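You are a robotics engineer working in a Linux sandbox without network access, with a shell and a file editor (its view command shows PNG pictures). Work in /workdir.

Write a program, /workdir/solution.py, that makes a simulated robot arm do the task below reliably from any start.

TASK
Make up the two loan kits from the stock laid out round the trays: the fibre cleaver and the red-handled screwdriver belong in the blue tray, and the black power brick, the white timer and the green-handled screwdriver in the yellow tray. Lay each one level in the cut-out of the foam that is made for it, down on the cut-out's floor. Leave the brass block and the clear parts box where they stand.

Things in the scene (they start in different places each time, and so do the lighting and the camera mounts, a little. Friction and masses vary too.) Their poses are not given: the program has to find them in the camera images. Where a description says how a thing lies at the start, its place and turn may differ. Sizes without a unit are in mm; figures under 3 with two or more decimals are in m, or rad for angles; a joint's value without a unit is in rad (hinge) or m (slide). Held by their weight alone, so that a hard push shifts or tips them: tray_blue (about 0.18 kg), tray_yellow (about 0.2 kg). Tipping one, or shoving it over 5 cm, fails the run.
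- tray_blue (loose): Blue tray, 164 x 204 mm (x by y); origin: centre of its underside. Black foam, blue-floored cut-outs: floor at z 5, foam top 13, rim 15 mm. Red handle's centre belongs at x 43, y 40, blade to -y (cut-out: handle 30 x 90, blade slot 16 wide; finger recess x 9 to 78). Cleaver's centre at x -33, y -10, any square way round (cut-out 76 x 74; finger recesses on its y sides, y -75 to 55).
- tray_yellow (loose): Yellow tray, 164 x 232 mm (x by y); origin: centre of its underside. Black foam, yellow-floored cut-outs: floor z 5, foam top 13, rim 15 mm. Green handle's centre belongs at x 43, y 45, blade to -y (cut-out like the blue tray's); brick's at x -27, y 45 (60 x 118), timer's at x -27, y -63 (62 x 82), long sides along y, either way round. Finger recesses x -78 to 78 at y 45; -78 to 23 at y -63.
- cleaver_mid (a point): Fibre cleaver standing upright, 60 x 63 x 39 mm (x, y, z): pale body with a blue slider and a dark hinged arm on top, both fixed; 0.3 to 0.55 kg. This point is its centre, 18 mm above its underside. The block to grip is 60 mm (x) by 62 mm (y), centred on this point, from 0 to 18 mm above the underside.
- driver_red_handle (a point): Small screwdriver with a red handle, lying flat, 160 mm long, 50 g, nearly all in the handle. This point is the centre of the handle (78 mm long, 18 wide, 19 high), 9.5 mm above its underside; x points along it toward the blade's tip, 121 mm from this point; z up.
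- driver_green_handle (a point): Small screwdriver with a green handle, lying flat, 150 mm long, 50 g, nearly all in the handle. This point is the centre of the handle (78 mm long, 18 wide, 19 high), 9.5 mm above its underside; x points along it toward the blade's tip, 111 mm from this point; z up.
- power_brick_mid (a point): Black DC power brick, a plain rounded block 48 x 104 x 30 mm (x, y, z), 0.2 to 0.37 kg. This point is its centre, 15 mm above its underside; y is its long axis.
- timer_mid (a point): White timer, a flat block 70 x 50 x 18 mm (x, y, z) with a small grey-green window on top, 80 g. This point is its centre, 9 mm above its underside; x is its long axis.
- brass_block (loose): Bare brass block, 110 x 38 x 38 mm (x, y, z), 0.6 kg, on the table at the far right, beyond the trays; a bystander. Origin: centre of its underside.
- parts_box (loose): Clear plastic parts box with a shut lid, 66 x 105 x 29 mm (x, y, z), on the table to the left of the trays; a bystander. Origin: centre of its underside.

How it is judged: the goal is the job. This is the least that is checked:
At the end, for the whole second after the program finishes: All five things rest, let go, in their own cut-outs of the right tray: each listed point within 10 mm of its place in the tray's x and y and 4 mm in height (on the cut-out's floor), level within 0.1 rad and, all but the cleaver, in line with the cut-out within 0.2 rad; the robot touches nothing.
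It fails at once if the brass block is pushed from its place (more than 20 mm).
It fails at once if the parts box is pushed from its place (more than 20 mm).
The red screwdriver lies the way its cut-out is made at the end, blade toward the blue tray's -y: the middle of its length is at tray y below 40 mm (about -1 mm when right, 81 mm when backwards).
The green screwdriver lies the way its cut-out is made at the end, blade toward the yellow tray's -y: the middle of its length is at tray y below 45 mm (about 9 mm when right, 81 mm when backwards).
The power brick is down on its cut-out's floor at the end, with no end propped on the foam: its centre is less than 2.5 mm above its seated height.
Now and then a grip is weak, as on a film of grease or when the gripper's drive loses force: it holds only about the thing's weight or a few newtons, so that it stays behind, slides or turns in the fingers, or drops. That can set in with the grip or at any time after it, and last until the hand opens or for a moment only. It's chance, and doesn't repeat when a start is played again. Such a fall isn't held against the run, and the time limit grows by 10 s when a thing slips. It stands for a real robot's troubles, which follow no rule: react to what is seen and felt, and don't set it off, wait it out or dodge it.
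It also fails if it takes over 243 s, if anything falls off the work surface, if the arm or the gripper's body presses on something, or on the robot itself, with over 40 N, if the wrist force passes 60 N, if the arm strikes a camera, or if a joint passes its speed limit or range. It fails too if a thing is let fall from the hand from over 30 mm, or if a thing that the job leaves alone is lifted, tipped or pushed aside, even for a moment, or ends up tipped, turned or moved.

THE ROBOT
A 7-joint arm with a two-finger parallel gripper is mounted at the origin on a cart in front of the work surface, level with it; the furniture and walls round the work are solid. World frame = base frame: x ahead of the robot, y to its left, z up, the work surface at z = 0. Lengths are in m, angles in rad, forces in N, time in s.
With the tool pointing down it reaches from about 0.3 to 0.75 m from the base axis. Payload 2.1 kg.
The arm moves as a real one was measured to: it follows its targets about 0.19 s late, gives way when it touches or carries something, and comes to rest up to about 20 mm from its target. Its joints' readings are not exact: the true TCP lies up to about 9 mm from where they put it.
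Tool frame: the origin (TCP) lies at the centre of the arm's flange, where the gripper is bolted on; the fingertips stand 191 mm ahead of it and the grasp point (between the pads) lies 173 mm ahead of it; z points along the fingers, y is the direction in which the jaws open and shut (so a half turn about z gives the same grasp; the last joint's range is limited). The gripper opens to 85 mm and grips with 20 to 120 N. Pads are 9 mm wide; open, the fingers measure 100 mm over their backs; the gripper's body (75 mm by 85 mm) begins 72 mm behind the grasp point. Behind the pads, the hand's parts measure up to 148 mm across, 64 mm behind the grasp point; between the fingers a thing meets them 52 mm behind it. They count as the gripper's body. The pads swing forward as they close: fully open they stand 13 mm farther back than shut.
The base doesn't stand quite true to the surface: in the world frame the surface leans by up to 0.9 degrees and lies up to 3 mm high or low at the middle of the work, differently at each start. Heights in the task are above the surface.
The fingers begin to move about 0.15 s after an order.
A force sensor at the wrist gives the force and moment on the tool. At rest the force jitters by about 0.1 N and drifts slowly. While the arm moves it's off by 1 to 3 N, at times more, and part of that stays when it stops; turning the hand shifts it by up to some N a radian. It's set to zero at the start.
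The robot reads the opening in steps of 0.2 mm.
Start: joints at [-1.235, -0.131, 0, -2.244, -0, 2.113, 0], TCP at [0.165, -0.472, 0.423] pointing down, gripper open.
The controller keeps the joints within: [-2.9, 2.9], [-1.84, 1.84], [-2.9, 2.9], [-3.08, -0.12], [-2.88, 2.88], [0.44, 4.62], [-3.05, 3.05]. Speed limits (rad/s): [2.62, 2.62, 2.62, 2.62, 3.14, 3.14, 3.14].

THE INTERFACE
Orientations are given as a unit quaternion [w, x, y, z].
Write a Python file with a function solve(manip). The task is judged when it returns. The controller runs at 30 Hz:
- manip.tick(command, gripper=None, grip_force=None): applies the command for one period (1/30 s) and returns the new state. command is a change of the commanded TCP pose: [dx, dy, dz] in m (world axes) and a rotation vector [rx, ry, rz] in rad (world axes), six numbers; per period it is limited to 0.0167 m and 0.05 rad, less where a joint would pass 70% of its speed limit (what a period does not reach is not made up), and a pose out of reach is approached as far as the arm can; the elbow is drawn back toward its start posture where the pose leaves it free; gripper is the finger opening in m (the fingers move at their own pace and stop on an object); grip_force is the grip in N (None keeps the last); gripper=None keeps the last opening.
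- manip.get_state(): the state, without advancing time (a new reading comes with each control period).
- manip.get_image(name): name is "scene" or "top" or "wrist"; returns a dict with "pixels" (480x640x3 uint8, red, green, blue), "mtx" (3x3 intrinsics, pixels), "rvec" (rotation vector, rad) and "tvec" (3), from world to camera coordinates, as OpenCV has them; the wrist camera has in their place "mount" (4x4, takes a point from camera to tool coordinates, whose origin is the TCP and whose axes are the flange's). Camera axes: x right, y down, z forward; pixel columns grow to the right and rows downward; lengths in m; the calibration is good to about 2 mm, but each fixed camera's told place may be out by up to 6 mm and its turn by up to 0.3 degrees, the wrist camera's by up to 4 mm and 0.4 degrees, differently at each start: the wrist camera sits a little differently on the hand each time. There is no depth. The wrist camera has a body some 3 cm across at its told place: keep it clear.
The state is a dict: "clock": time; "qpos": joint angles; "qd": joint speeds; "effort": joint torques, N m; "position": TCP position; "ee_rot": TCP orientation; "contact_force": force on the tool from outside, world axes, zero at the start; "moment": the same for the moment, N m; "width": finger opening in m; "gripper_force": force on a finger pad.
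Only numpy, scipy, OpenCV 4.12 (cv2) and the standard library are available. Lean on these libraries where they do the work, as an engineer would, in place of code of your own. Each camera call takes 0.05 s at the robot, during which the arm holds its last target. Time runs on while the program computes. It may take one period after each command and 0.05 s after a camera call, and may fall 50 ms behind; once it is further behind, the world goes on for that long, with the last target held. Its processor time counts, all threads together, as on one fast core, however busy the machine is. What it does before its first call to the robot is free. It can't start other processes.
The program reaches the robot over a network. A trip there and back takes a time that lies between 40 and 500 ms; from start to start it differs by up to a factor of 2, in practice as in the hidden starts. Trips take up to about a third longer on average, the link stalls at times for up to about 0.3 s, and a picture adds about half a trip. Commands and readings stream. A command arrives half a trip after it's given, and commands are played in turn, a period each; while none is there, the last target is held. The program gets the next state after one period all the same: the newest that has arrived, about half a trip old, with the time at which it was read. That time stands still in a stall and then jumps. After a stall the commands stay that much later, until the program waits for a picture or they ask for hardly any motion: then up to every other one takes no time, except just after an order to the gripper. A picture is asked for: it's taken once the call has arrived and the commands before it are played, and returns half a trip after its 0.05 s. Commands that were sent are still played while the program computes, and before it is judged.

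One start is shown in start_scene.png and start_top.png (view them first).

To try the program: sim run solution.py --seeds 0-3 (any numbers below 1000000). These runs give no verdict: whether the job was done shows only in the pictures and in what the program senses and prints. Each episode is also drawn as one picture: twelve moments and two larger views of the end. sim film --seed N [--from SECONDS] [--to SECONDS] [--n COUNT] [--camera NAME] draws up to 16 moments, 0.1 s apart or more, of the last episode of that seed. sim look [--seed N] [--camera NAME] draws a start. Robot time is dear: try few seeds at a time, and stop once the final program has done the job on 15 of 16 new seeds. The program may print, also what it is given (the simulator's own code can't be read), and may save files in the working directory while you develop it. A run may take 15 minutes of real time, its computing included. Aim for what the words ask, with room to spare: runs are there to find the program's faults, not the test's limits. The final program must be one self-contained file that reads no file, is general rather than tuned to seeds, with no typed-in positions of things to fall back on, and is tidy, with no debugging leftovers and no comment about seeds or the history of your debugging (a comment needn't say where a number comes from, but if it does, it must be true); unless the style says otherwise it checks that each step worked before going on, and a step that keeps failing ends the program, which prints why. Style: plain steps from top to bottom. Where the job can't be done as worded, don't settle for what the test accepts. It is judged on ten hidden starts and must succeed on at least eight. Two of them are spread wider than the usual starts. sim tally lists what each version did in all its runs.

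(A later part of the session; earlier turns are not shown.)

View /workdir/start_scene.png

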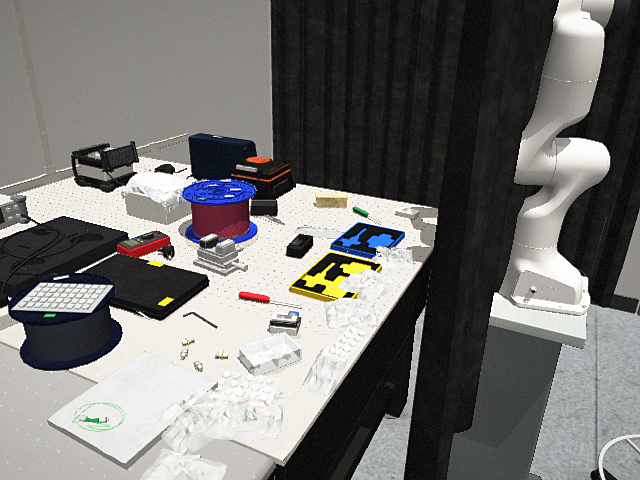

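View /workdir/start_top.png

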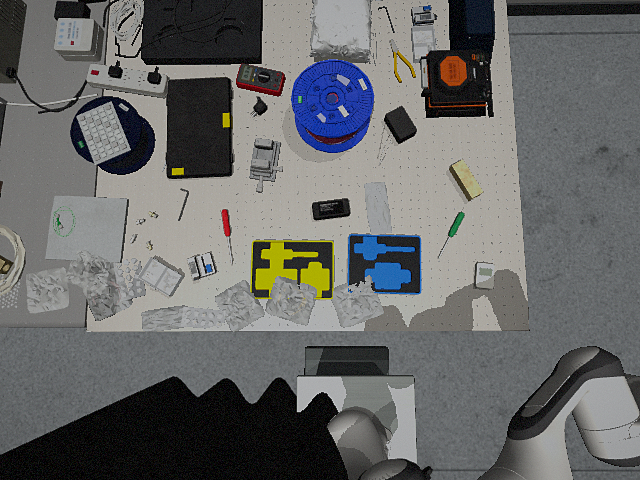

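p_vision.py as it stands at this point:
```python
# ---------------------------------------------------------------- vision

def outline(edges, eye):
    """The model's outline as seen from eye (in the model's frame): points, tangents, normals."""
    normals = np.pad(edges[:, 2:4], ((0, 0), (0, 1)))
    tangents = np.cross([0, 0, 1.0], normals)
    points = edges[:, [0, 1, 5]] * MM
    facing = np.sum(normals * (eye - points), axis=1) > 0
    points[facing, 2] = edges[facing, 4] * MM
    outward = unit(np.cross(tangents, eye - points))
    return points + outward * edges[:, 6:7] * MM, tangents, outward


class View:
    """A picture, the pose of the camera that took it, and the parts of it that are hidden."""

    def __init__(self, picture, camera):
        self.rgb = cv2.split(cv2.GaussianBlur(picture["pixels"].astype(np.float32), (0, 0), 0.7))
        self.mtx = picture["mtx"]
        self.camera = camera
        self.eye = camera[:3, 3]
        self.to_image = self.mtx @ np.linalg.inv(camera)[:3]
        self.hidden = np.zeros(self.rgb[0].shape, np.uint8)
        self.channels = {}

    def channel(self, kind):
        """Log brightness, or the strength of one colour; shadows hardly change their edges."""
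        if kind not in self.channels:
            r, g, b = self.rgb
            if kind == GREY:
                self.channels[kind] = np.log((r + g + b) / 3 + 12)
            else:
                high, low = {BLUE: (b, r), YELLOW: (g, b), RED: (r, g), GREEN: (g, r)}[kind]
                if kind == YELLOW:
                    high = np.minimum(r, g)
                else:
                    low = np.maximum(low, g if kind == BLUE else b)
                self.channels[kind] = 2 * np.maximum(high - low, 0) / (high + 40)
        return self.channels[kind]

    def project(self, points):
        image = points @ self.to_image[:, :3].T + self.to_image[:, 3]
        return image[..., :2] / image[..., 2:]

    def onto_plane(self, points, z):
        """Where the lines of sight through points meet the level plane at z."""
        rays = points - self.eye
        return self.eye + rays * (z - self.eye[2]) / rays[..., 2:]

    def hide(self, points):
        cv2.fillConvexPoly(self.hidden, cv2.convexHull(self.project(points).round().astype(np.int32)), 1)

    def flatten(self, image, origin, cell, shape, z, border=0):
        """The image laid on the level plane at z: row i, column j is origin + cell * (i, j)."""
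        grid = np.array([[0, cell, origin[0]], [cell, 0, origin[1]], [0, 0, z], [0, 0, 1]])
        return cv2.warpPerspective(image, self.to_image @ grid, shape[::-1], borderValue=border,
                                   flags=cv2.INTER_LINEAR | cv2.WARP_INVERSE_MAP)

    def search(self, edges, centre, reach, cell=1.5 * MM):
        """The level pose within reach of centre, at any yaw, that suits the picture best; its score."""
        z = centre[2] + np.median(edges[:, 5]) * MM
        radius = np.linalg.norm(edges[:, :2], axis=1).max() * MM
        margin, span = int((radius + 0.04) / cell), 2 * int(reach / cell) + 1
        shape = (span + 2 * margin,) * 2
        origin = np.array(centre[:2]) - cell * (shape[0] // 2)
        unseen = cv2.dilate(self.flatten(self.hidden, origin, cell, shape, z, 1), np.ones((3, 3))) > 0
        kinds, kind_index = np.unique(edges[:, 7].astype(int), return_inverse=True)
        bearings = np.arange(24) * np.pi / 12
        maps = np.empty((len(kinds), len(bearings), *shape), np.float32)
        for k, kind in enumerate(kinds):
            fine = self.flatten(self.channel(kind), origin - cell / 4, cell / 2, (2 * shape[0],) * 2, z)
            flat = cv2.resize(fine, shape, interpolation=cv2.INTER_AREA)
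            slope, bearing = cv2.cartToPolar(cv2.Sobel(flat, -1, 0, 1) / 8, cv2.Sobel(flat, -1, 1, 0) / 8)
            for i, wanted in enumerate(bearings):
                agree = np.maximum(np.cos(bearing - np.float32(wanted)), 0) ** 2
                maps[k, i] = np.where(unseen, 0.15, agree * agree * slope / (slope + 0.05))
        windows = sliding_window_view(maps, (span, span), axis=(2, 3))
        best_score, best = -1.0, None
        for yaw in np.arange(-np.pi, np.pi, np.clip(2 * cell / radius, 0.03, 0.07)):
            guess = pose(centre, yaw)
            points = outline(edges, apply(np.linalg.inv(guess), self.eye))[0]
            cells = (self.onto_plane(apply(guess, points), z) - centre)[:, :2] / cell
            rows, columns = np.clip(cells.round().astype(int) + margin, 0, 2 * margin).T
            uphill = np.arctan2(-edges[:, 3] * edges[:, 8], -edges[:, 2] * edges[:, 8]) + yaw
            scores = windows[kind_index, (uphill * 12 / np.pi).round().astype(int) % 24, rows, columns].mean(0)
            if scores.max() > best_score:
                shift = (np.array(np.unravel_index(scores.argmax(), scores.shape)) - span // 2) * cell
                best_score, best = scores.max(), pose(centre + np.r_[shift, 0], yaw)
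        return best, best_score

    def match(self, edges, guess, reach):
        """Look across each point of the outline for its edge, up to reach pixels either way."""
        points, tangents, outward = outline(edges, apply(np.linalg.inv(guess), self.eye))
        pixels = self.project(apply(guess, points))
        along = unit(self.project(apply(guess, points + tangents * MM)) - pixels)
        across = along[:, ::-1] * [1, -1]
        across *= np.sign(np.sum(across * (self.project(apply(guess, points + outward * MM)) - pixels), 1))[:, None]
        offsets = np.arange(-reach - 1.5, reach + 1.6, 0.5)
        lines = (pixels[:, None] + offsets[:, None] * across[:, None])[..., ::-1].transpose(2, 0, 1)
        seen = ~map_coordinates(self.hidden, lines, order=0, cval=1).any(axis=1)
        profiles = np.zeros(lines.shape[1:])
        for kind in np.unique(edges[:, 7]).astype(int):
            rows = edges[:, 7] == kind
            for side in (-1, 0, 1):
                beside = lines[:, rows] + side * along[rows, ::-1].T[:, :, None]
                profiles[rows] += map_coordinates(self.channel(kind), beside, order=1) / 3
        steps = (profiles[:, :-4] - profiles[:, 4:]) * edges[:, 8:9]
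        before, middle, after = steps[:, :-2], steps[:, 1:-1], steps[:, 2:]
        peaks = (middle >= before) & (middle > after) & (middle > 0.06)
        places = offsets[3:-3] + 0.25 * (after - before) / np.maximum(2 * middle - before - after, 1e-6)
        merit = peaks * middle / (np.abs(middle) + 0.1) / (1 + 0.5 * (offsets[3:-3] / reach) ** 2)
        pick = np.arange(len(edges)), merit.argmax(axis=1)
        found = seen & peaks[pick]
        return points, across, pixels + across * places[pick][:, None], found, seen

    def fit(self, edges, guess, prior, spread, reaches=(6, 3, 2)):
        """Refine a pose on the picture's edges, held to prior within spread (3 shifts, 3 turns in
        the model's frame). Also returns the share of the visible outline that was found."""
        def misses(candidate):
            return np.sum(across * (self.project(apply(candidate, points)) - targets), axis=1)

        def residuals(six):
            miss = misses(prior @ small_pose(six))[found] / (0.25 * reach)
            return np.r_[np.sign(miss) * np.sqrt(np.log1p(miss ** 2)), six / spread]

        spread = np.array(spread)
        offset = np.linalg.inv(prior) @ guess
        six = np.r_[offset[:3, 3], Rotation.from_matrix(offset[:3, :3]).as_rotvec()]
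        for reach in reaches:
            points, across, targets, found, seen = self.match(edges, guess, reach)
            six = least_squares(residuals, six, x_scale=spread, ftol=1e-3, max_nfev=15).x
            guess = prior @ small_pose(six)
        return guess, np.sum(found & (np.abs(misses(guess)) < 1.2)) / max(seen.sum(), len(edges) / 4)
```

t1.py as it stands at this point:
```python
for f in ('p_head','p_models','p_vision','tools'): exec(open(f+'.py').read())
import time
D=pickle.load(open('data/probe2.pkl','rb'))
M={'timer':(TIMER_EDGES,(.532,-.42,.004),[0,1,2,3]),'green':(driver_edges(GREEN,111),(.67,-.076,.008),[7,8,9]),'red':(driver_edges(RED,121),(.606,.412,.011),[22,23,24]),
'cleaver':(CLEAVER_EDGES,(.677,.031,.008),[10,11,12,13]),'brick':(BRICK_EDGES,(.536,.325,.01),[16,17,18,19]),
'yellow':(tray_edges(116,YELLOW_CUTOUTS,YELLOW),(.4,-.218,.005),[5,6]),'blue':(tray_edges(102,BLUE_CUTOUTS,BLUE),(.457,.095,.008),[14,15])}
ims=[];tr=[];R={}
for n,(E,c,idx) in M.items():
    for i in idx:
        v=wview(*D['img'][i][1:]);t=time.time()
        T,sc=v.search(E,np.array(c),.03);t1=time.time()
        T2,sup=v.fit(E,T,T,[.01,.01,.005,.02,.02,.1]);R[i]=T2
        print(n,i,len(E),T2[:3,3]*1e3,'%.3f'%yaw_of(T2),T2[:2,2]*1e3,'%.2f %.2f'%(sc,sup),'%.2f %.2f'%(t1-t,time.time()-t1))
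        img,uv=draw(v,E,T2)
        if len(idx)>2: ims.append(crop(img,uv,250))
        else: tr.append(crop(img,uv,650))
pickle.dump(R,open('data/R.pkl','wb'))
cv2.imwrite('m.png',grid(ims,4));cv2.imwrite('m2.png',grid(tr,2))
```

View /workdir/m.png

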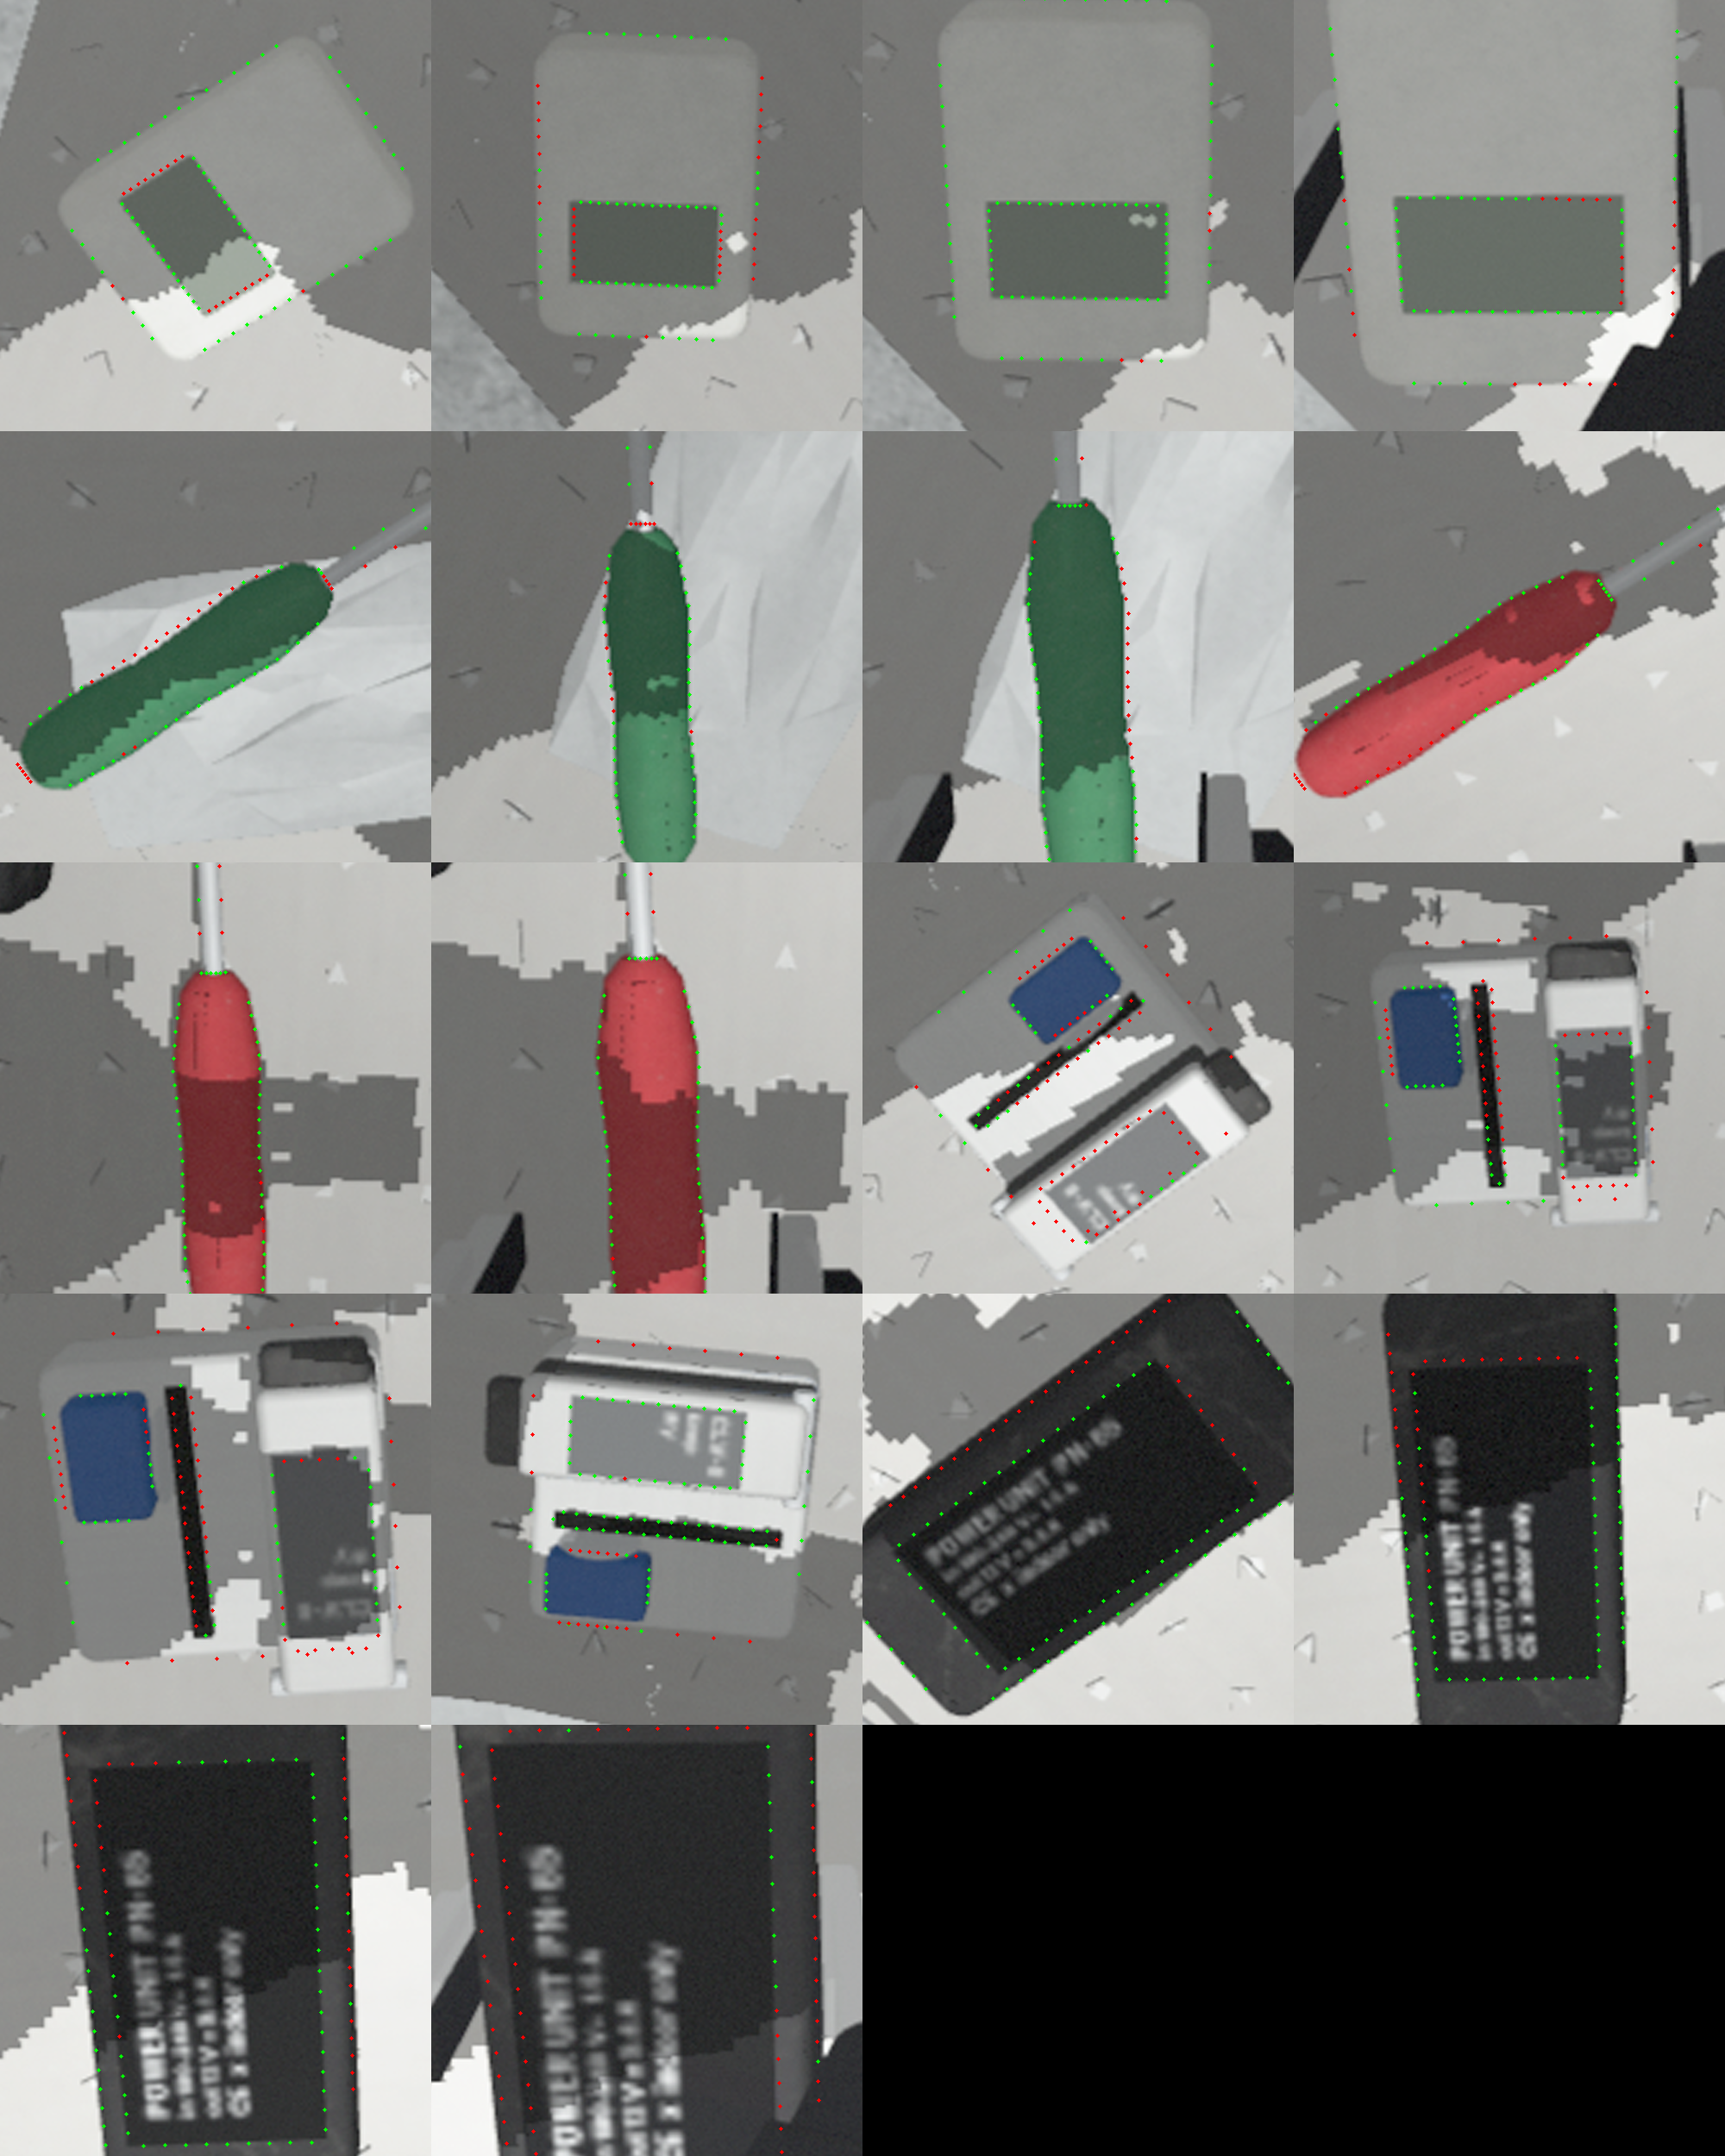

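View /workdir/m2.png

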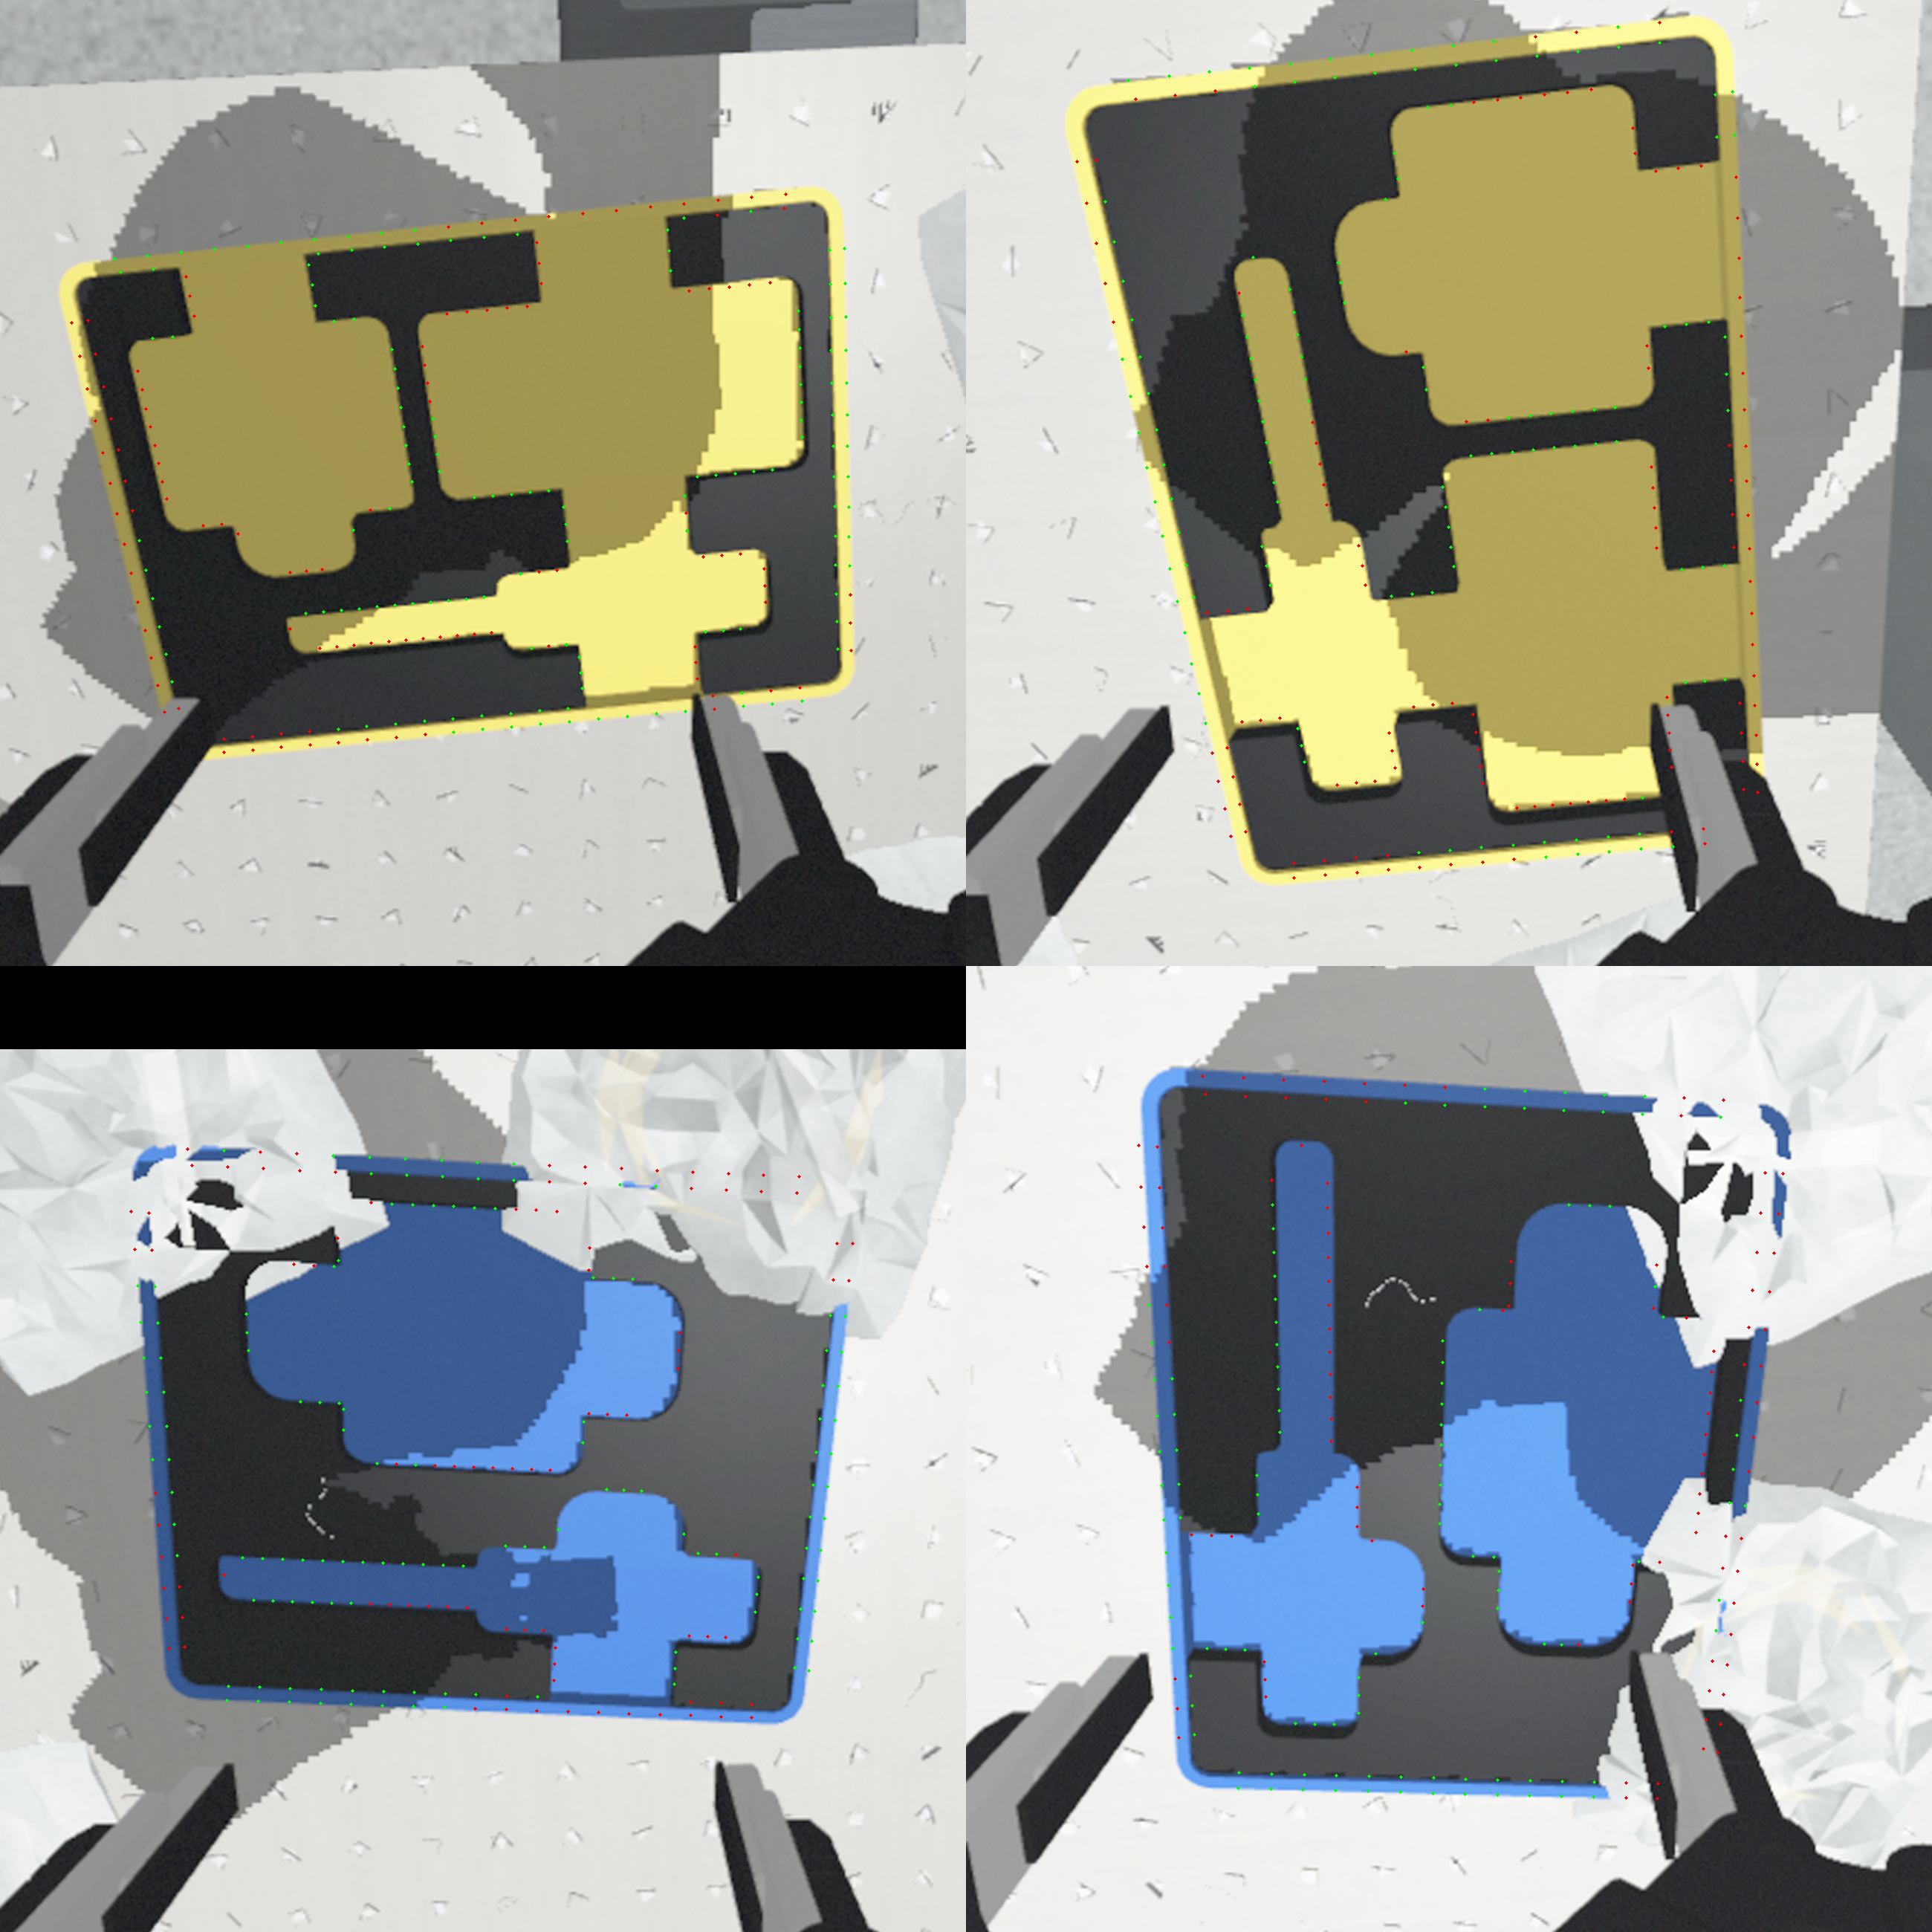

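```bash
cd /workdir; python3 - <<'E'
s=open('p_vision.py').read()
s=s.replace("""        def residuals(six):
            miss""","""        def residuals(step):
            six = start + step * spread
            miss""").replace("six = np.r_[offset","start = np.r_[offset").replace("""            six = least_squares(residuals, six, x_scale=spread, ftol=1e-3, max_nfev=15).x
            guess = prior @ small_pose(six)""","""            start = start + spread * least_squares(residuals, np.zeros(6), ftol=1e-3, max_nfev=15).x
            guess = prior @ small_pose(start)""")
open('p_vision.py','w').write(s)
E
python3 t1.py
cat > t2.py <<'E'
for f in ('p_head','p_models','p_vision','tools'): exec(open(f+'.py').read())
D=pickle.load(open('data/probe2.pkl','rb'))
im=D['img'][11][1];v=View(im,im['mount'])
def bp(uv,y):
    d=im['mount'][:3,:3]@np.linalg.solve(im['mtx'],[*uv,1]);return (v.eye+d*(y-v.eye[1])/d[1])*1e3
f=lambda x,y:(x/4-.5,300+y/4-.5)
for p in [(594,82),(603,155),(388,456),(374,456),(361,355),(583,82)]: print('L',bp(f(*p),.0427))
for p in [(1461,79),(1459,155),(1528,452),(1543,350),(1475,79)]: print('R',bp(f(*p),-.0427))
for p in [(848,752-720),(854,830-720),(735,1083-720),(712,988-720)]: print('L',bp(f(*p),.02))
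for y in (.0427,-.0427):
  for x in (-.0045,.0045): print(v.project(np.array([[x,y,.178],[x,y,.141]])))
E
python3 t2.py
```

```text
timer 0 96 [ 537.3 -427.7    2.9] -0.619 [-5.7 39.4] 0.65 0.95 0.04 0.02
timer 1 96 [ 536.3 -431.4    3.6] -0.615 [-18.1  15.8] 0.70 0.97 0.04 0.02
timer 2 96 [ 536.6 -430.8    3.7] -0.616 [-18.   22.4] 0.70 0.96 0.04 0.02
timer 3 96 [ 541.  -428.5    4.7] -0.605 [-30.9  15.6] 0.70 0.88 0.04 0.02
green 7 72 [676.5 -73.4   1.4] -2.568 [-10.8  -8.7] 0.71 0.85 0.08 0.02
green 8 72 [682.8 -76.2   0.2] -2.564 [-26.4 -16.4] 0.72 0.97 0.09 0.02
green 9 72 [681.  -76.2   1.8] -2.561 [-31.8 -20.2] 0.72 0.97 0.14 0.02
red 22 76 [613.9 415.1  11.7] -3.032 [30.6  2.1] 0.79 0.91 0.21 0.02
red 23 76 [616.3 410.7  10.9] -3.051 [22.5  3. ] 0.78 0.86 0.10 0.02
red 24 76 [615.2 410.6  12.4] -3.050 [20.1  3.4] 0.78 0.88 0.15 0.02
cleaver 10 116 [683.1  31.1   5.8] 0.155 [-62.2  42.5] 0.60 0.62 0.05 0.03
cleaver 11 116 [683.9  25.5   5. ] 0.163 [-16.   70.3] 0.63 0.72 0.05 0.03
cleaver 12 116 [685.2  26.9   3.3] 0.160 [-31.   66.5] 0.66 0.72 0.05 0.03
cleaver 13 116 [680.3  21.    5. ] 0.188 [-75.9  21.3] 0.64 0.74 0.05 0.03
brick 16 112 [536.3 325.3  12.3] 1.511 [-54.4  42.5] 0.82 0.95 0.05 0.02
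brick 17 112 [537.1 327.3  12.2] 1.496 [21.2 37.9] 0.81 0.98 0.05 0.02
brick 18 112 [536.6 327.7  12.9] 1.496 [24.8 34.9] 0.83 0.95 0.05 0.02
brick 19 112 [540.1 328.8  12.5] -1.676 [21.1 32.5] 0.60 0.74 0.05 0.02
yellow 5 255 [ 403.9 -225.4    6.9] 0.076 [-6.2 12.2] 0.84 0.96 0.14 0.03
yellow 6 255 [ 400.6 -219.5    6.8] 0.077 [-3.7  2.3] 0.81 0.94 0.14 0.03
blue 14 221 [461.8  90.5   8.7] -0.093 [-17.1   4.1] 0.67 0.81 0.13 0.02
blue 15 221 [457.9  97.5   8.7] -0.092 [-16.6  -4.8] 0.69 0.82 0.13 0.02
L [  0.2  42.7 176.3]
L [  8.3  42.7 176.4]
L [  8.8  42.7 131.3]
L [  7.4  42.7 129.6]
L [ -0.9  42.7 130.1]
L [ -1.1  42.7 173.7]
R [ -0.9 -42.7 174.9]
R [  7.1 -42.7 174.3]
R [  5.4 -42.7 127.4]
R [ -5.9 -42.7 123.6]
R [ -6.1 -42.7 164.5]
L [ -0.3  20.  186.8]
L [  8.8  20.  186.9]
L [  9.1  20.  143.4]
L [ -1.7  20.  140.3]
[[148.3 307.3]
 [105.3 357.4]]
[[150.7 327.8]
 [109.1 382.2]]
[[364.2 307.4]
 [376.6 357.5]]
[[363.5 327.9]
 [375.5 382.3]]
```

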